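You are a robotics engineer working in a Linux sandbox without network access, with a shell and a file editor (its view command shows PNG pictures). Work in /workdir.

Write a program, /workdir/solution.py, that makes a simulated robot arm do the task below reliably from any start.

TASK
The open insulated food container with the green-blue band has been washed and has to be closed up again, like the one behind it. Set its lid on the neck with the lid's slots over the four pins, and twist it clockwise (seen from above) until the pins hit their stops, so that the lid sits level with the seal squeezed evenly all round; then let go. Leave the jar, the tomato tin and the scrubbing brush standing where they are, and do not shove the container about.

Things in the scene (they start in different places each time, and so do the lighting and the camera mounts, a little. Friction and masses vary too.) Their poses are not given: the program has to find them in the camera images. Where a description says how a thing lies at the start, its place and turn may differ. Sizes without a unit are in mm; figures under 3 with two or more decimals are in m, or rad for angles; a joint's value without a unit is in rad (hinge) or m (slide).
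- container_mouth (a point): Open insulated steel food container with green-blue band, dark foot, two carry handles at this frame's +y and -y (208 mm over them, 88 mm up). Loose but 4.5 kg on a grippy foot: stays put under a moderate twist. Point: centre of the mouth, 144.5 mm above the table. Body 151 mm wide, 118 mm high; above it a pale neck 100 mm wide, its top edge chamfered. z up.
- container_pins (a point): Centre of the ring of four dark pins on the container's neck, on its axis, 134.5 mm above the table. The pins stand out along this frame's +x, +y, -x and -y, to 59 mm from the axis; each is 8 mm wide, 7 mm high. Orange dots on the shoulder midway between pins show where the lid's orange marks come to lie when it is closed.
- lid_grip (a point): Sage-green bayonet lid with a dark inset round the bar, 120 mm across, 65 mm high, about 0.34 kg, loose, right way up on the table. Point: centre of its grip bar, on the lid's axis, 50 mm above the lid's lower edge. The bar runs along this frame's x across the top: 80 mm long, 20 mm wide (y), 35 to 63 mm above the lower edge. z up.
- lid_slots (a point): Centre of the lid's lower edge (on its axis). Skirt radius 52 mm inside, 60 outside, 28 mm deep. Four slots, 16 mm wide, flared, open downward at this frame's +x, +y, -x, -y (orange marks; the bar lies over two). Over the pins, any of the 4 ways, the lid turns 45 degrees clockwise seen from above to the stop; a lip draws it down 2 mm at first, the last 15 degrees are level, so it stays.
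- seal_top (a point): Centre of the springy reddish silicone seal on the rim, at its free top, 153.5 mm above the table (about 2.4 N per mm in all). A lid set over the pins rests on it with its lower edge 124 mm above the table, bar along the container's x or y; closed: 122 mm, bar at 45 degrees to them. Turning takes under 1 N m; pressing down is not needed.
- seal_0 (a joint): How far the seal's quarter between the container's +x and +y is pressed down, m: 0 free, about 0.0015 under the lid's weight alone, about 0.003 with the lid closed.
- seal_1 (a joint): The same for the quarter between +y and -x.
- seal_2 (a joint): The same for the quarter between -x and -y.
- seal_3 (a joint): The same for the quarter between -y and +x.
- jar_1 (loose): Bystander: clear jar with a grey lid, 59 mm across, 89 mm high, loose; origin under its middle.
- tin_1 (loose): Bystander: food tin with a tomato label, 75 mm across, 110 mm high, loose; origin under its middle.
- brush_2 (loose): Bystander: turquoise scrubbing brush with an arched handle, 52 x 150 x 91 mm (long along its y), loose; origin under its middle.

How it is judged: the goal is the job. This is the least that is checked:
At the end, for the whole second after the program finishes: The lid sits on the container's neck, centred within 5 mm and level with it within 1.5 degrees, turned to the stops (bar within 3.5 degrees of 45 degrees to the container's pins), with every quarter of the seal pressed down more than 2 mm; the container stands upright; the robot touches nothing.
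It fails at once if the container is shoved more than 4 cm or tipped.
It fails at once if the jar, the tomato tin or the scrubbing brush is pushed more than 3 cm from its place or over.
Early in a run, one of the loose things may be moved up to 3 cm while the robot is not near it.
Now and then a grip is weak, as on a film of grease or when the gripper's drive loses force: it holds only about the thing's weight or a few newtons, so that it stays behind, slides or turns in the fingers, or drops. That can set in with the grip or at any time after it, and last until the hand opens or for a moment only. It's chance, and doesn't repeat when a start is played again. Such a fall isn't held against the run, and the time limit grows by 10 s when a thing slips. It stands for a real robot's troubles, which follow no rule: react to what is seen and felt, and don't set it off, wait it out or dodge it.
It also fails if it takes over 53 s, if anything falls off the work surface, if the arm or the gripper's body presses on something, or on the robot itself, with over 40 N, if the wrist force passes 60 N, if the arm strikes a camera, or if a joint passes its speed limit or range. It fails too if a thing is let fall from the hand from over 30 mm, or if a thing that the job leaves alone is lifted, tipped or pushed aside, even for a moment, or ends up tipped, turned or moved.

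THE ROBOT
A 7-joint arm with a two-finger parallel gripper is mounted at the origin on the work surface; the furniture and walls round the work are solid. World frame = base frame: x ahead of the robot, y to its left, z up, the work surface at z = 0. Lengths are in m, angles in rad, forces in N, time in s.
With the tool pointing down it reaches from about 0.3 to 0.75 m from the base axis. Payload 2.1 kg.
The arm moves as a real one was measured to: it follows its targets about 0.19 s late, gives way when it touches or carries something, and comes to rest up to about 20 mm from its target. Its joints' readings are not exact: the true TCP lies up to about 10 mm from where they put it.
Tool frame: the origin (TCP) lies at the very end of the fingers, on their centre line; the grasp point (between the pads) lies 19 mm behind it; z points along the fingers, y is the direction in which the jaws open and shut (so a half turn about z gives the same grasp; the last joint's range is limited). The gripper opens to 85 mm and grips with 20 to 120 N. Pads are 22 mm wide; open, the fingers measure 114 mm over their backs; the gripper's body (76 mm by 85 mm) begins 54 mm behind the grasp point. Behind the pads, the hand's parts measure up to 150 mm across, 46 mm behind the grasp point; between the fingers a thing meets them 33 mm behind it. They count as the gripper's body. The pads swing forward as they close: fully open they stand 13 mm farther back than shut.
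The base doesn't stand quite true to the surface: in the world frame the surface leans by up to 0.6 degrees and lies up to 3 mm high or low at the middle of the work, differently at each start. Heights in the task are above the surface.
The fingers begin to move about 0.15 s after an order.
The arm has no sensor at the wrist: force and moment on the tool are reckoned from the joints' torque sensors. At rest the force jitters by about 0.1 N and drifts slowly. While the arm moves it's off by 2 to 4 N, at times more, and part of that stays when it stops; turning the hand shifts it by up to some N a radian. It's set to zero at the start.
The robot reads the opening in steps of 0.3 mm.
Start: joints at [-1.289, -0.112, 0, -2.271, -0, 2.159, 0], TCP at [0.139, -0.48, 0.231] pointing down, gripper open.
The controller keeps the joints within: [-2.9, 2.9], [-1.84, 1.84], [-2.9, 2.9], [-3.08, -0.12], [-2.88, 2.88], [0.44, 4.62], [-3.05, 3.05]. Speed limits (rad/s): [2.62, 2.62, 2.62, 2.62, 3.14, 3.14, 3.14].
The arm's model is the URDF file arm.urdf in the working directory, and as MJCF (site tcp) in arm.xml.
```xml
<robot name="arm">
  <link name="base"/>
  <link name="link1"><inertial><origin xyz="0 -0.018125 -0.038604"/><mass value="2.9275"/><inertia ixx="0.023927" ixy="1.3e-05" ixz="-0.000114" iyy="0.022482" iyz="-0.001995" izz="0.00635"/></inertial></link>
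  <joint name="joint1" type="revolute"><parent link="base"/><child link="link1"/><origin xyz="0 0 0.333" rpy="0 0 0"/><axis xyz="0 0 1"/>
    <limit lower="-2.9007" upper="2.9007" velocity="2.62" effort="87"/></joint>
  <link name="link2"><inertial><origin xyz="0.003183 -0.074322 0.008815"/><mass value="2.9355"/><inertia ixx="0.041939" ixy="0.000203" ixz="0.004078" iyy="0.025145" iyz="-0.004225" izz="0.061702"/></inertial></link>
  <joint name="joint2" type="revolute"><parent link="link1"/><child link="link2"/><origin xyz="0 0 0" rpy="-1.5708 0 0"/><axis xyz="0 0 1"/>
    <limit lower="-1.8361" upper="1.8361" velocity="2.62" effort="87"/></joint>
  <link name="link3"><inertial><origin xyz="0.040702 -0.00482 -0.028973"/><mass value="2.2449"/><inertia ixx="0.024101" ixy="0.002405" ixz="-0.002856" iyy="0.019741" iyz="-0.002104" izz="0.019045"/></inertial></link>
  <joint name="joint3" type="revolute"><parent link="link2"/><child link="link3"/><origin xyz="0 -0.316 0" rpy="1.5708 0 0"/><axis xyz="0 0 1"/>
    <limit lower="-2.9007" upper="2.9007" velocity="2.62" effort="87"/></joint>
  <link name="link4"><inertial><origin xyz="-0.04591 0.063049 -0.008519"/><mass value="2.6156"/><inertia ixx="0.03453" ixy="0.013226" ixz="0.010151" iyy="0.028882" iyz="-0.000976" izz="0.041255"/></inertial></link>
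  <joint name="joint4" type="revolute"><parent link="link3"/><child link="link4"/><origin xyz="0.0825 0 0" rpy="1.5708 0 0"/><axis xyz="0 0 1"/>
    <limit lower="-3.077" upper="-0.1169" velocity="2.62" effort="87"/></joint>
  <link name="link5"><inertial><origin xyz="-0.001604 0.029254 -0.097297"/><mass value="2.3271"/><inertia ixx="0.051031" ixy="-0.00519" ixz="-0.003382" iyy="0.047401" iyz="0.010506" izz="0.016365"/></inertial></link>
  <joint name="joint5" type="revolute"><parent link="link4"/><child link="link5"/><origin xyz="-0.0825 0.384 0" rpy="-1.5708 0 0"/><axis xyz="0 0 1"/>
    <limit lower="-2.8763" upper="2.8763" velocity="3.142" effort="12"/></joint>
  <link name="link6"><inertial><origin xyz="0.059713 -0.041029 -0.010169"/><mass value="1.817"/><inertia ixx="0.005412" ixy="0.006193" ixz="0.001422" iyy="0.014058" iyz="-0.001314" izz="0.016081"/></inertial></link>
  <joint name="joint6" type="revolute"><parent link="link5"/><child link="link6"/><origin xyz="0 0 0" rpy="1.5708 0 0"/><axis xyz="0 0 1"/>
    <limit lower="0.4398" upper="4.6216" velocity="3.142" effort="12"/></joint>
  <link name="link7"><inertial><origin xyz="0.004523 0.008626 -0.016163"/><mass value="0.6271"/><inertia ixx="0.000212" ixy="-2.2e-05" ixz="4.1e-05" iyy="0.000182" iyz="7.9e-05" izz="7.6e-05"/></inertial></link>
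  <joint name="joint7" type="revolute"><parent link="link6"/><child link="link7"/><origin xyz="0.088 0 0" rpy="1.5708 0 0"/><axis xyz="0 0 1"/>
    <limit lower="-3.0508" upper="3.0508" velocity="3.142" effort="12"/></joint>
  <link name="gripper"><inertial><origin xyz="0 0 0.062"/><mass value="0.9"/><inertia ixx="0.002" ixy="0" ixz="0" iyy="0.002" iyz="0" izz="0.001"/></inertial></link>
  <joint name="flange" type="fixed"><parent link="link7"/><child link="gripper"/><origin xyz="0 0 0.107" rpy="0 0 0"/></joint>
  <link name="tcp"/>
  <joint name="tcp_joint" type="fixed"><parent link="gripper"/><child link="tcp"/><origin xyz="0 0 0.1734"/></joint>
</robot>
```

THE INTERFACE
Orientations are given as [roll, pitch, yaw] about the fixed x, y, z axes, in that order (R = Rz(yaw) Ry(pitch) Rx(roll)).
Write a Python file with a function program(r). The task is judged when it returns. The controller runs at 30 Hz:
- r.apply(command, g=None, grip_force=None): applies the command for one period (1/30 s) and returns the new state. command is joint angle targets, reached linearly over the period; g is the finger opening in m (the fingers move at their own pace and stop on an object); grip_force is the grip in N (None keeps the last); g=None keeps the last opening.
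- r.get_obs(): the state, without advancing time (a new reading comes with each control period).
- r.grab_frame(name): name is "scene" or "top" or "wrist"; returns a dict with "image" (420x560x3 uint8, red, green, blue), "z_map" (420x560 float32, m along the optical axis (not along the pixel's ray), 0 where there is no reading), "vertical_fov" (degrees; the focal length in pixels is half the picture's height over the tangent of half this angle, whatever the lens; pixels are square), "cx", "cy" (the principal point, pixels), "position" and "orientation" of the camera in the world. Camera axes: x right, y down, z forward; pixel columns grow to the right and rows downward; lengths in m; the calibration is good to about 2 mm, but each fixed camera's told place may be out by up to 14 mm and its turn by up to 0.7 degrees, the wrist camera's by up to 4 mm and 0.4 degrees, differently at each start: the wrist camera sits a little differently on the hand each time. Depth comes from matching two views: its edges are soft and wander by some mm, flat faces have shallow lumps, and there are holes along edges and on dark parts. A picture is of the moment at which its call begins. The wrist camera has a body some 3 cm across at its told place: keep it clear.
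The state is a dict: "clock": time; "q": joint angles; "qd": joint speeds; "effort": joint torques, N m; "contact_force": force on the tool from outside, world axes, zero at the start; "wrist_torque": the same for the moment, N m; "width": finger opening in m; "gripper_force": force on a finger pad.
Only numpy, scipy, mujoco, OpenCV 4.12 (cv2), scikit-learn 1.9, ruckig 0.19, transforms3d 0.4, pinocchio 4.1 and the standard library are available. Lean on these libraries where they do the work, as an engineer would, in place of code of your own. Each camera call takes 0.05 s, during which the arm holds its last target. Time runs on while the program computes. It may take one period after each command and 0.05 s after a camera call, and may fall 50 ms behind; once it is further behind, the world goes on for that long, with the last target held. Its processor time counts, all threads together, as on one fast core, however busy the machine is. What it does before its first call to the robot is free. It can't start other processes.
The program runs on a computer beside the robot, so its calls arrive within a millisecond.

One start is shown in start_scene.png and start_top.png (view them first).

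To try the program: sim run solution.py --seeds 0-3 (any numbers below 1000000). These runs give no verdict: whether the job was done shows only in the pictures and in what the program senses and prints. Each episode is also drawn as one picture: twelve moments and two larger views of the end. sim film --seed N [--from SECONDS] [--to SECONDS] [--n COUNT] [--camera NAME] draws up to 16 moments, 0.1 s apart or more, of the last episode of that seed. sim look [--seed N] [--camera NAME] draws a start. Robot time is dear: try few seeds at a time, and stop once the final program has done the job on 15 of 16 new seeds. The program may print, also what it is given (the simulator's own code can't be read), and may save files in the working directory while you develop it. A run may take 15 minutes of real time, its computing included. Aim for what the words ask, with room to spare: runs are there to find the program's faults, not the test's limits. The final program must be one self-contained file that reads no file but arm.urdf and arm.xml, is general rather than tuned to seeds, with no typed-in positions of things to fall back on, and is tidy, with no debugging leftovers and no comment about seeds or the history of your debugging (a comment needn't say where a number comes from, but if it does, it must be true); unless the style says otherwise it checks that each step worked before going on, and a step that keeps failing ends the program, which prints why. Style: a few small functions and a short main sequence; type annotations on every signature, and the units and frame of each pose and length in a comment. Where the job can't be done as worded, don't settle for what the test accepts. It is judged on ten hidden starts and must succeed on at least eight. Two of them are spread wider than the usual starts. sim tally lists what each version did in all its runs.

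View /workdir/start_scene.png

View /workdir/start_top.png

```bash
cd /workdir; ls -la; cat arm.xml; sim --help; nproc
```

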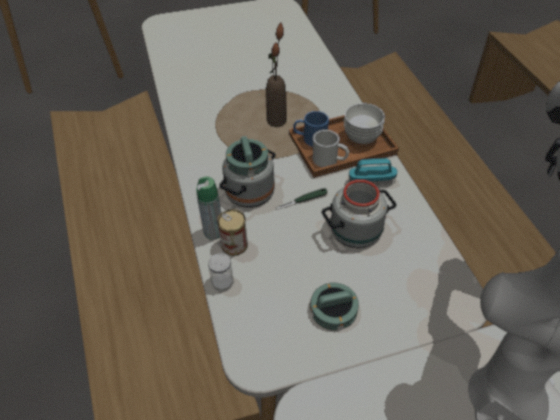

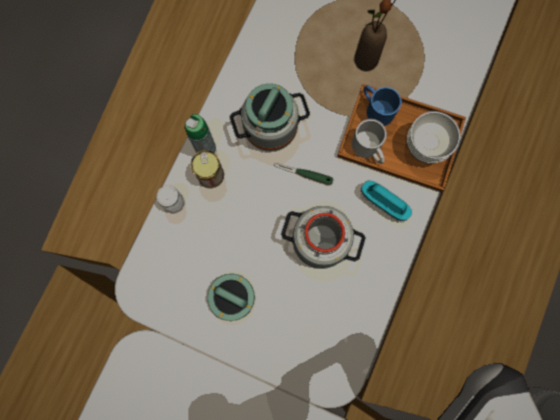

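```text
total 632
drwxr-xr-x  3 agent agent   4096 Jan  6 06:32 .
drwxr-xr-x 23 root  root    4096 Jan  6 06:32 ..
-rw-r--r--  1 agent agent   3548 Jan  1  1970 arm.urdf
-rw-r--r--  1 agent agent   2518 Jan  1  1970 arm.xml
drwxr-xr-x  2 agent agent   4096 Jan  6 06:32 pics
-rw-r--r--  1 agent agent 335463 Jan  1  1970 start_scene.png
-rw-r--r--  1 agent agent 289439 Jan  1  1970 start_top.png
<mujoco model="arm">
  <compiler angle="radian" eulerseq="XYZ"/>
  <worldbody>
    <body name="link1" pos="0 0 0.333" euler="0 0 0">
      <joint name="joint1" axis="0 0 1" range="-2.9007 2.9007" armature="0.161"/>
      <inertial pos="0 -0.018125 -0.038604" mass="2.9275" fullinertia="0.023927 0.022482 0.00635 1.3e-05 -0.000114 -0.001995"/>
      <body name="link2" pos="0 0 0" euler="-1.5708 0 0">
        <joint name="joint2" axis="0 0 1" range="-1.8361 1.8361" armature="0.236"/>
        <inertial pos="0.003183 -0.074322 0.008815" mass="2.9355" fullinertia="0.041939 0.025145 0.061702 0.000203 0.004078 -0.004225"/>
        <body name="link3" pos="0 -0.316 0" euler="1.5708 0 0">
          <joint name="joint3" axis="0 0 1" range="-2.9007 2.9007" armature="0.154"/>
          <inertial pos="0.040702 -0.00482 -0.028973" mass="2.2449" fullinertia="0.024101 0.019741 0.019045 0.002405 -0.002856 -0.002104"/>
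          <body name="link4" pos="0.0825 0 0" euler="1.5708 0 0">
            <joint name="joint4" axis="0 0 1" range="-3.077 -0.1169" armature="0.104"/>
            <inertial pos="-0.04591 0.063049 -0.008519" mass="2.6156" fullinertia="0.03453 0.028882 0.041255 0.013226 0.010151 -0.000976"/>
            <body name="link5" pos="-0.0825 0.384 0" euler="-1.5708 0 0">
              <joint name="joint5" axis="0 0 1" range="-2.8763 2.8763" armature="0.0567"/>
              <inertial pos="-0.001604 0.029254 -0.097297" mass="2.3271" fullinertia="0.051031 0.047401 0.016365 -0.00519 -0.003382 0.010506"/>
              <body name="link6" pos="0 0 0" euler="1.5708 0 0">
                <joint name="joint6" axis="0 0 1" range="0.4398 4.6216" armature="0.0485"/>
                <inertial pos="0.059713 -0.041029 -0.010169" mass="1.817" fullinertia="0.005412 0.014058 0.016081 0.006193 0.001422 -0.001314"/>
                <body name="link7" pos="0.088 0 0" euler="1.5708 0 0">
                  <joint name="joint7" axis="0 0 1" range="-3.0508 3.0508" armature="0.033"/>
                  <inertial pos="0.004523 0.008626 -0.016163" mass="0.6271" fullinertia="0.000212 0.000182 7.6e-05 -2.2e-05 4.1e-05 7.9e-05"/>
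                  <body name="gripper" pos="0 0 0.107" euler="0 0 0">
                    <inertial pos="0 0 0.062" mass="0.9" diaginertia="0.002 0.002 0.001"/>
                    <site name="tcp" pos="0 0 0.1734"/>
                  </body>
                </body>
              </body>
            </body>
          </body>
        </body>
      </body>
    </body>
  </worldbody>
</mujoco>usage: sim [-h] {run,look,film,tally} ...

positional arguments:
  {run,look,film,tally}

options:
  -h, --help            show this help message and exit
4
```

```bash
cd /workdir; sim run --help; sim look --help; sim film --help; mkdir -p d; cat > probe.py <<'E'
import numpy as np, pickle, time, os, glob
def program(r):
    o=r.get_obs()
    fr={n:r.grab_frame(n) for n in ("scene","top","wrist")}
    print(o)
    for n,f in fr.items(): print(n,{k:v for k,v in f.items() if k not in("image","z_map")})
    pickle.dump((o,fr),open(f"d/start_{time.time_ns()}.pk","wb"))
E
sim run probe.py --seeds 0-3; ls d pics
```

```text
usage: sim run [-h] [--seeds SEEDS] [--film] program

positional arguments:
  program

options:
  -h, --help     show this help message and exit
  --seeds SEEDS
  --film
usage: sim look [-h] [--seed SEED] [--camera CAMERA]

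options:
  -h, --help       show this help message and exit
  --seed SEED
  --camera CAMERA
usage: sim film [-h] [--seed SEED] [--from START] [--to STOP] [--n N]
                [--camera CAMERA]

options:
  -h, --help       show this help message and exit
  --seed SEED
  --from START
  --to STOP
  --n N
  --camera CAMERA
seed 0: ran (1.45 s)
  peaks (forces smoothed over 0.04 s; joint_speed as a share of its limit): {'wrist_N': 0.04, 'joint_speed': 0.0}
  printed:
    {'clock': 0.0, 'q': array([-1.28900443e+00, -1.07984247e-01,  8.60282532e-06, -2.27007580e+00,
            5.61834368e-08,  2.15932736e+00,  8.53532993e-06]), 'qd': array([-1.16752651e-03, -9.76258730e-04, -1.25261549e-03, -2.33914522e-04,
            3.72734199e-04,  2.30114768e-03,  2.67275207e-05]), 'effort': array([-4.93601002e-02, -2.72782450e+01, -1.49007663e-01,  2.30866398e+01,
            6.60410829e-01,  2.47024632e+00, -2.23202486e-02]), 'contact_force': array([0., 0., 0.]), 'wrist_torque': array([-0.00190081, -0.00122952, -0.00285913]), 'gripper_force': 0.0, 'width': 0.085484}
    scene {'vertical_fov': 42.644979336878656, 'cx': 297.519703344689, 'cy': 210.55518285746842, 'position': array([0.00618754, 0.65967708, 1.17595863]), 'orientation': array([-2.41605951,  0.02160962, -2.4672309 ])}
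    top {'vertical_fov': 42.94710402964771, 'cx': 279.7514624282726, 'cy': 205.35367647142155, 'position': array([ 0.38161165, -0.03868765,  1.40320834]), 'orientation': array([-2.92860806,  0.00509124, -1.58068889])}
    wrist {'vertical_fov': 50.38521562316567, 'cx': 270.7783706232465, 'cy': 210.4530389654023, 'position': array([ 0.12158822, -0.4017916 ,  0.37231962]), 'orientation': array([ 2.82859707e+00, -4.55806379e-04,  2.82200132e-01])}
seed 1: ran (1.45 s)
  peaks (forces smoothed over 0.04 s; joint_speed as a share of its limit): {'wrist_N': 0.05, 'joint_speed': 0.0}
  printed:
    {'clock': 0.0, 'q': array([-1.28899898e+00, -1.07986266e-01,  1.00924428e-06, -2.27008181e+00,
            1.41673665e-06,  2.15933916e+00, -2.34943706e-06]), 'qd': array([-0.00106162, -0.00017772,  0.00137542,  0.00130112,  0.00073034,
            0.00133561,  0.00150962]), 'effort': array([ 2.11434539e-01, -2.73564322e+01,  1.40236939e-01,  2.30701330e+01,
            6.73943426e-01,  2.46772614e+00, -2.25975366e-02]), 'contact_force': array([0., 0., 0.]), 'wrist_torque': array([ 0.00282141, -0.00645526,  0.00190986]), 'gripper_force': 0.0, 'width': 0.085484}
    scene {'vertical_fov': 42.644979336878656, 'cx': 297.519703344689, 'cy': 210.55518285746842, 'position': array([0.03527418, 0.68757123, 1.1687733 ]), 'orientation': array([-2.40994982e+00,  7.90884443e-04, -2.41518917e+00])}
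    top {'vertical_fov': 42.94710402964771, 'cx': 279.7514624282726, 'cy': 205.35367647142155, 'position': array([ 0.38276384, -0.03778717,  1.39166279]), 'orientation': array([-2.96040531e+00,  1.37070887e-03, -1.58950173e+00])}
    wrist {'vertical_fov': 50.38521562316567, 'cx': 270.7783706232465, 'cy': 210.4530389654023, 'position': array([ 0.12158684, -0.40179086,  0.37232544]), 'orientation': array([ 2.82859312e+00, -4.56089862e-04,  2.82199730e-01])}
seed 2: ran (1.45 s)
  peaks (forces smoothed over 0.04 s; joint_speed as a share of its limit): {'wrist_N': 0.04, 'joint_speed': 0.0}
  printed:
    {'clock': 0.0, 'q': array([-1.28899187e+00, -1.07977543e-01,  4.48576582e-06, -2.27007616e+00,
           -4.41038841e-06,  2.15934665e+00,  1.26004483e-06]), 'qd': array([ 8.68331746e-04, -9.17510936e-05,  9.10923151e-04, -1.70125234e-03,
            5.30765732e-04,  2.72767974e-04, -3.38729012e-05]), 'effort': array([ -0.11072229, -27.25697685,  -0.22951549,  23.09324877,
             0.66377037,   2.472831  ,  -0.03702061]), 'contact_force': array([0., 0., 0.]), 'wrist_torque': array([ 0.00071056,  0.00370705, -0.002019  ]), 'gripper_force': 0.0, 'width': 0.085484}
    scene {'vertical_fov': 42.644979336878656, 'cx': 297.519703344689, 'cy': 210.55518285746842, 'position': array([-0.0033095 ,  0.66422868,  1.17310965]), 'orientation': array([-2.4148385 ,  0.00938919, -2.42501626])}
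    top {'vertical_fov': 42.94710402964771, 'cx': 279.7514624282726, 'cy': 205.35367647142155, 'position': array([ 0.36202573, -0.05979842,  1.42624723]), 'orientation': array([-2.92821168,  0.01707017, -1.59658631])}
    wrist {'vertical_fov': 50.38521562316567, 'cx': 270.7783706232465, 'cy': 210.4530389654023, 'position': array([ 0.12158241, -0.40179706,  0.37232376]), 'orientation': array([ 2.82859791e+00, -4.55829777e-04,  2.82200026e-01])}
seed 3: ran (1.45 s)
  peaks (forces smoothed over 0.04 s; joint_speed as a share of its limit): {'wrist_N': 0.04, 'joint_speed': 0.0}
  printed:
    {'clock': 0.0, 'q': array([-1.28899717e+00, -1.07990429e-01, -9.52084883e-07, -2.27007717e+00,
            8.73559641e-06,  2.15933574e+00,  3.19967066e-06]), 'qd': array([ 9.63573938e-05,  2.92574172e-04, -1.75374256e-04, -9.63778979e-04,
            3.20818309e-04, -1.12173145e-03, -1.32475415e-03]), 'effort': array([-2.73063679e-01, -2.74078075e+01, -4.13103592e-01,  2.30233535e+01,
            6.58478130e-01,  2.46786833e+00, -1.91528833e-02]), 'contact_force': array([0., 0., 0.]), 'wrist_torque': array([-0.00187777, -0.00261044, -0.00399182]), 'gripper_force': 0.0, 'width': 0.085484}
    scene {'vertical_fov': 42.644979336878656, 'cx': 297.519703344689, 'cy': 210.55518285746842, 'position': array([-7.17694679e-04,  6.82467305e-01,  1.16810140e+00]), 'orientation': array([-2.39772699, -0.00705774, -2.40192891])}
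    top {'vertical_fov': 42.94710402964771, 'cx': 279.7514624282726, 'cy': 205.35367647142155, 'position': array([ 0.36477783, -0.05390971,  1.41552264]), 'orientation': array([-2.93551361,  0.00378119, -1.5827266 ])}
    wrist {'vertical_fov': 50.38521562316567, 'cx': 270.7783706232465, 'cy': 210.4530389654023, 'position': array([ 0.12158584, -0.40179224,  0.37232613]), 'orientation': array([ 2.82859022e+00, -4.55770281e-04,  2.82200143e-01])}
4 run
d:
start_1799217150724511044.pk
start_1799217150732608750.pk
start_1799217150766601974.pk
start_1799217150773003929.pk

pics:
```

```bash
cd /workdir; cat > v.py <<'E'
import pickle,glob,cv2,numpy as np
rows=[]
for f in sorted(glob.glob('d/start*')):
    o,fr=pickle.load(open(f,'rb'))
    z=fr['top']['z_map']; zc=cv2.applyColorMap(np.clip((1.5-z)/.35*255*(z>0),0,255).astype('u1'),cv2.COLORMAP_JET)
    rows.append(np.hstack([fr[n]['image'][...,::-1] for n in('scene','top','wrist')]+[zc]))
cv2.imwrite('a.png',np.vstack(rows))
E
python v.py
```

View /workdir/a.png

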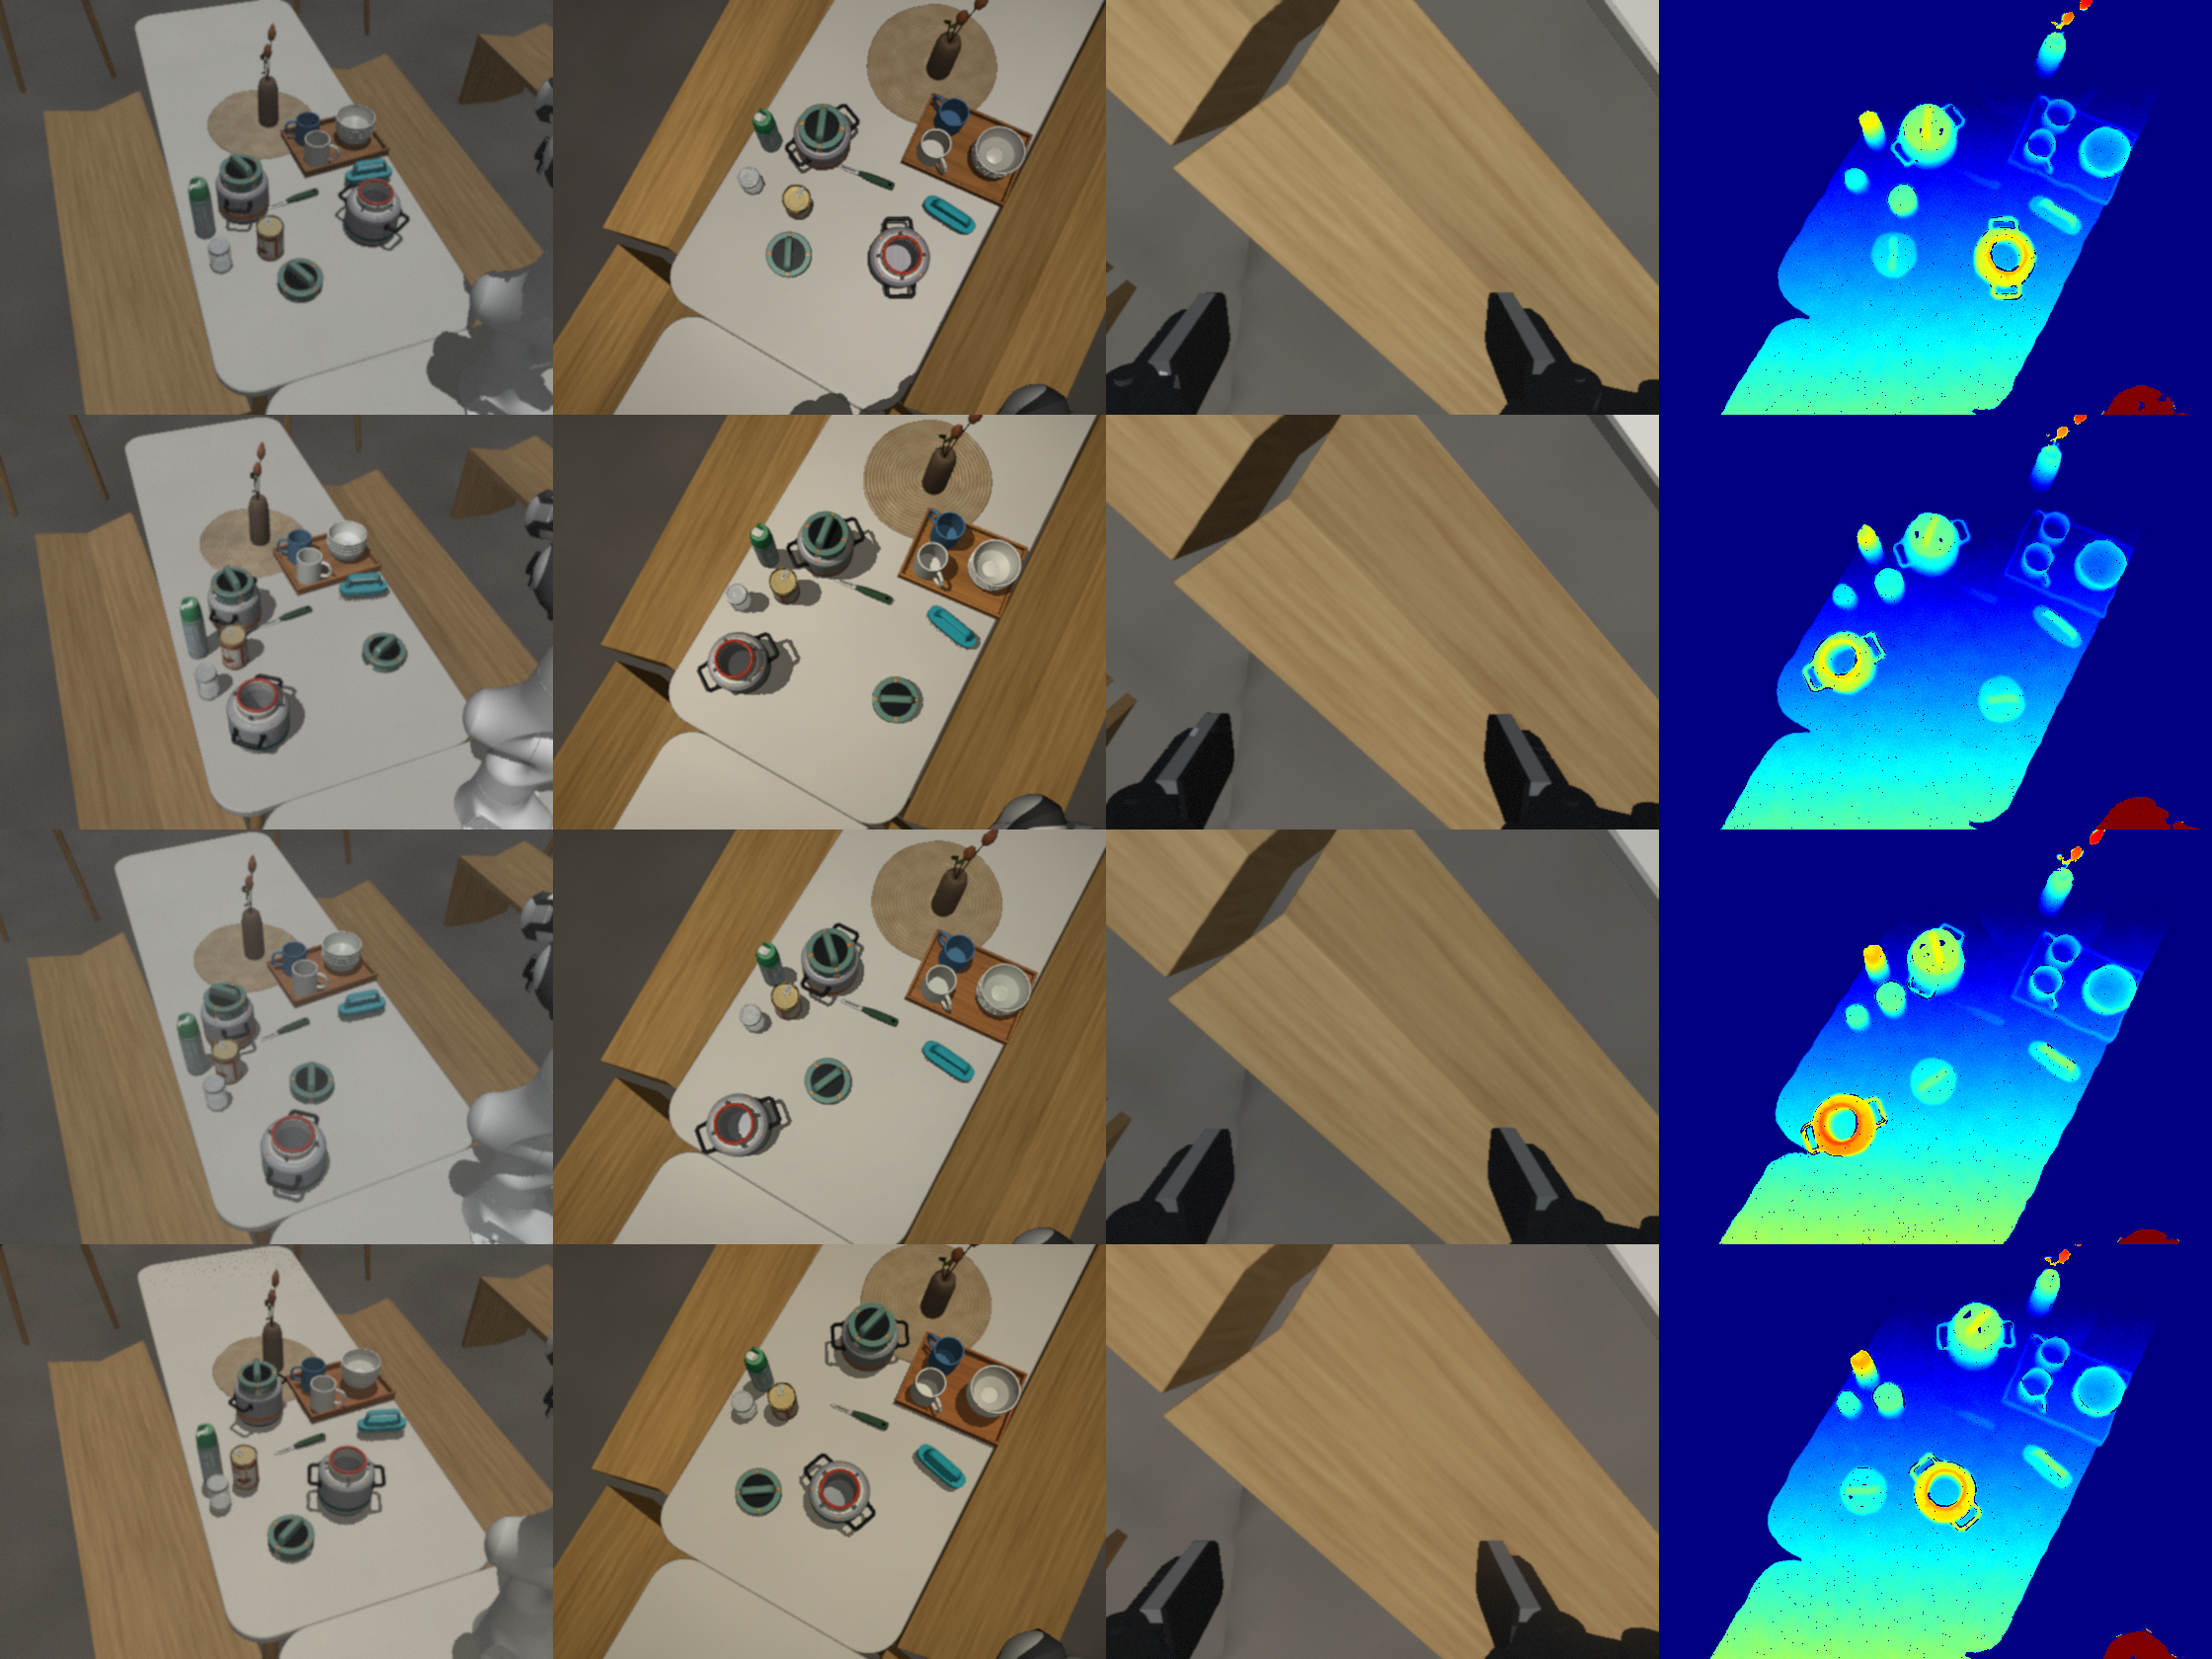

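```bash
cd /workdir; cat > t1.py <<'E'
import pickle,glob,cv2,numpy as np,mujoco
from scipy.spatial.transform import Rotation as Ro
np.set_printoptions(precision=4,suppress=True)
m=mujoco.MjModel.from_xml_path('arm.xml');d=mujoco.MjData(m)
def cloud(f):
    z=f['z_map'];h,w=z.shape;F=h/2/np.tan(np.radians(f['vertical_fov'])/2)
    v,u=np.mgrid[:h,:w]
    return np.dstack([(u-f['cx'])/F*z,(v-f['cy'])/F*z,z])@Ro.from_euler('xyz',f['orientation']).as_matrix().T+f['position']
ims=[]
for fn in sorted(glob.glob('d/start*')):
    o,fr=pickle.load(open(fn,'rb'))
    d.qpos[:]=o['q'];mujoco.mj_kinematics(m,d);R=d.site_xmat[0].reshape(3,3);p=d.site_xpos[0]
    f=fr['wrist'];print(p,Ro.from_matrix(R).as_euler('xyz'),R.T@(f['position']-p));print(R.T@Ro.from_euler('xyz',f['orientation']).as_matrix())
    f=fr['top'];P=cloud(f);hsv=cv2.cvtColor(f['image'],cv2.COLOR_RGB2HSV)
    red=((hsv[...,0]<8)|(hsv[...,0]>172))&(hsv[...,1]>120)&(P[...,2]>.12)&(P[...,2]<.18)
    print('red',red.sum(),np.median(P[red],0))
    g=(hsv[...,0]>55)&(hsv[...,0]<88)&(hsv[...,1]>40)&(P[...,2]>.02)&(P[...,2]<.08)&(f['z_map']>0)
    print('green',g.sum(),np.median(P[g],0),np.percentile(hsv[g],[5,50,95],axis=0))
    t=(abs(P[...,2])<.025)&(f['z_map']>0);print('tab',np.percentile(P[t][:,2],[5,50,95]))
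    ims.append(cv2.resize(f['image'][150:350,100:420,::-1],None,fx=3,fy=3,interpolation=cv2.INTER_CUBIC))
cv2.imwrite('a.png',np.vstack([np.hstack(ims[:2]),np.hstack(ims[2:])]))
E
python t1.py
```

View /workdir/a.png

```text
[ 0.139  -0.4803  0.2298] [-3.1416  0.0028 -1.289 ] [-0.0806 -0.0051 -0.1423]
[[-0.0004  0.9506  0.3105]
 [-1.     -0.0003 -0.0005]
 [-0.0004 -0.3105  0.9506]]
red 325 [ 0.4971 -0.2325  0.1503]
green 914 [0.5217 0.053  0.0399] [[ 66.  42.  57.]
 [ 75.  47. 127.]
 [ 77.  90. 148.]]
tab [-0.0035  0.0044  0.017 ]
[ 0.139  -0.4803  0.2298] [-3.1416  0.0028 -1.289 ] [-0.0806 -0.005  -0.1423]
[[-0.0004  0.9506  0.3105]
 [-1.     -0.0002 -0.0006]
 [-0.0005 -0.3105  0.9506]]
red 368 [0.5416 0.1895 0.158 ]
green 1270 [ 0.4465 -0.1995  0.0419] [[ 63.  46.  43.]
 [ 72.  60. 109.]
 [ 77.  94. 123.]]
tab [0.0023 0.0101 0.0184]
[ 0.139  -0.4803  0.2298] [-3.1416  0.0028 -1.289 ] [-0.0806 -0.0051 -0.1423]
[[-0.0004  0.9506  0.3105]
 [-1.     -0.0002 -0.0006]
 [-0.0004 -0.3105  0.9506]]
red 383 [0.438  0.1943 0.1571]
green 1170 [ 0.5542 -0.0371  0.0443] [[ 64.  48.  56.]
 [ 73.  56. 116.]
 [ 75.  93. 134.]]
tab [0.0003 0.0085 0.0162]
[ 0.139  -0.4803  0.2298] [-3.1416  0.0028 -1.289 ] [-0.0806 -0.0051 -0.1423]
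[[-0.0004  0.9506  0.3105]
 [-1.     -0.0002 -0.0005]
 [-0.0004 -0.3105  0.9506]]
red 322 [ 0.5237 -0.0706  0.1397]
green 1050 [0.5202 0.1409 0.0333] [[ 66.  46.  42.]
 [ 69.  57. 113.]
 [ 73.  64. 121.]]
tab [-0.0176 -0.0055  0.0049]
```

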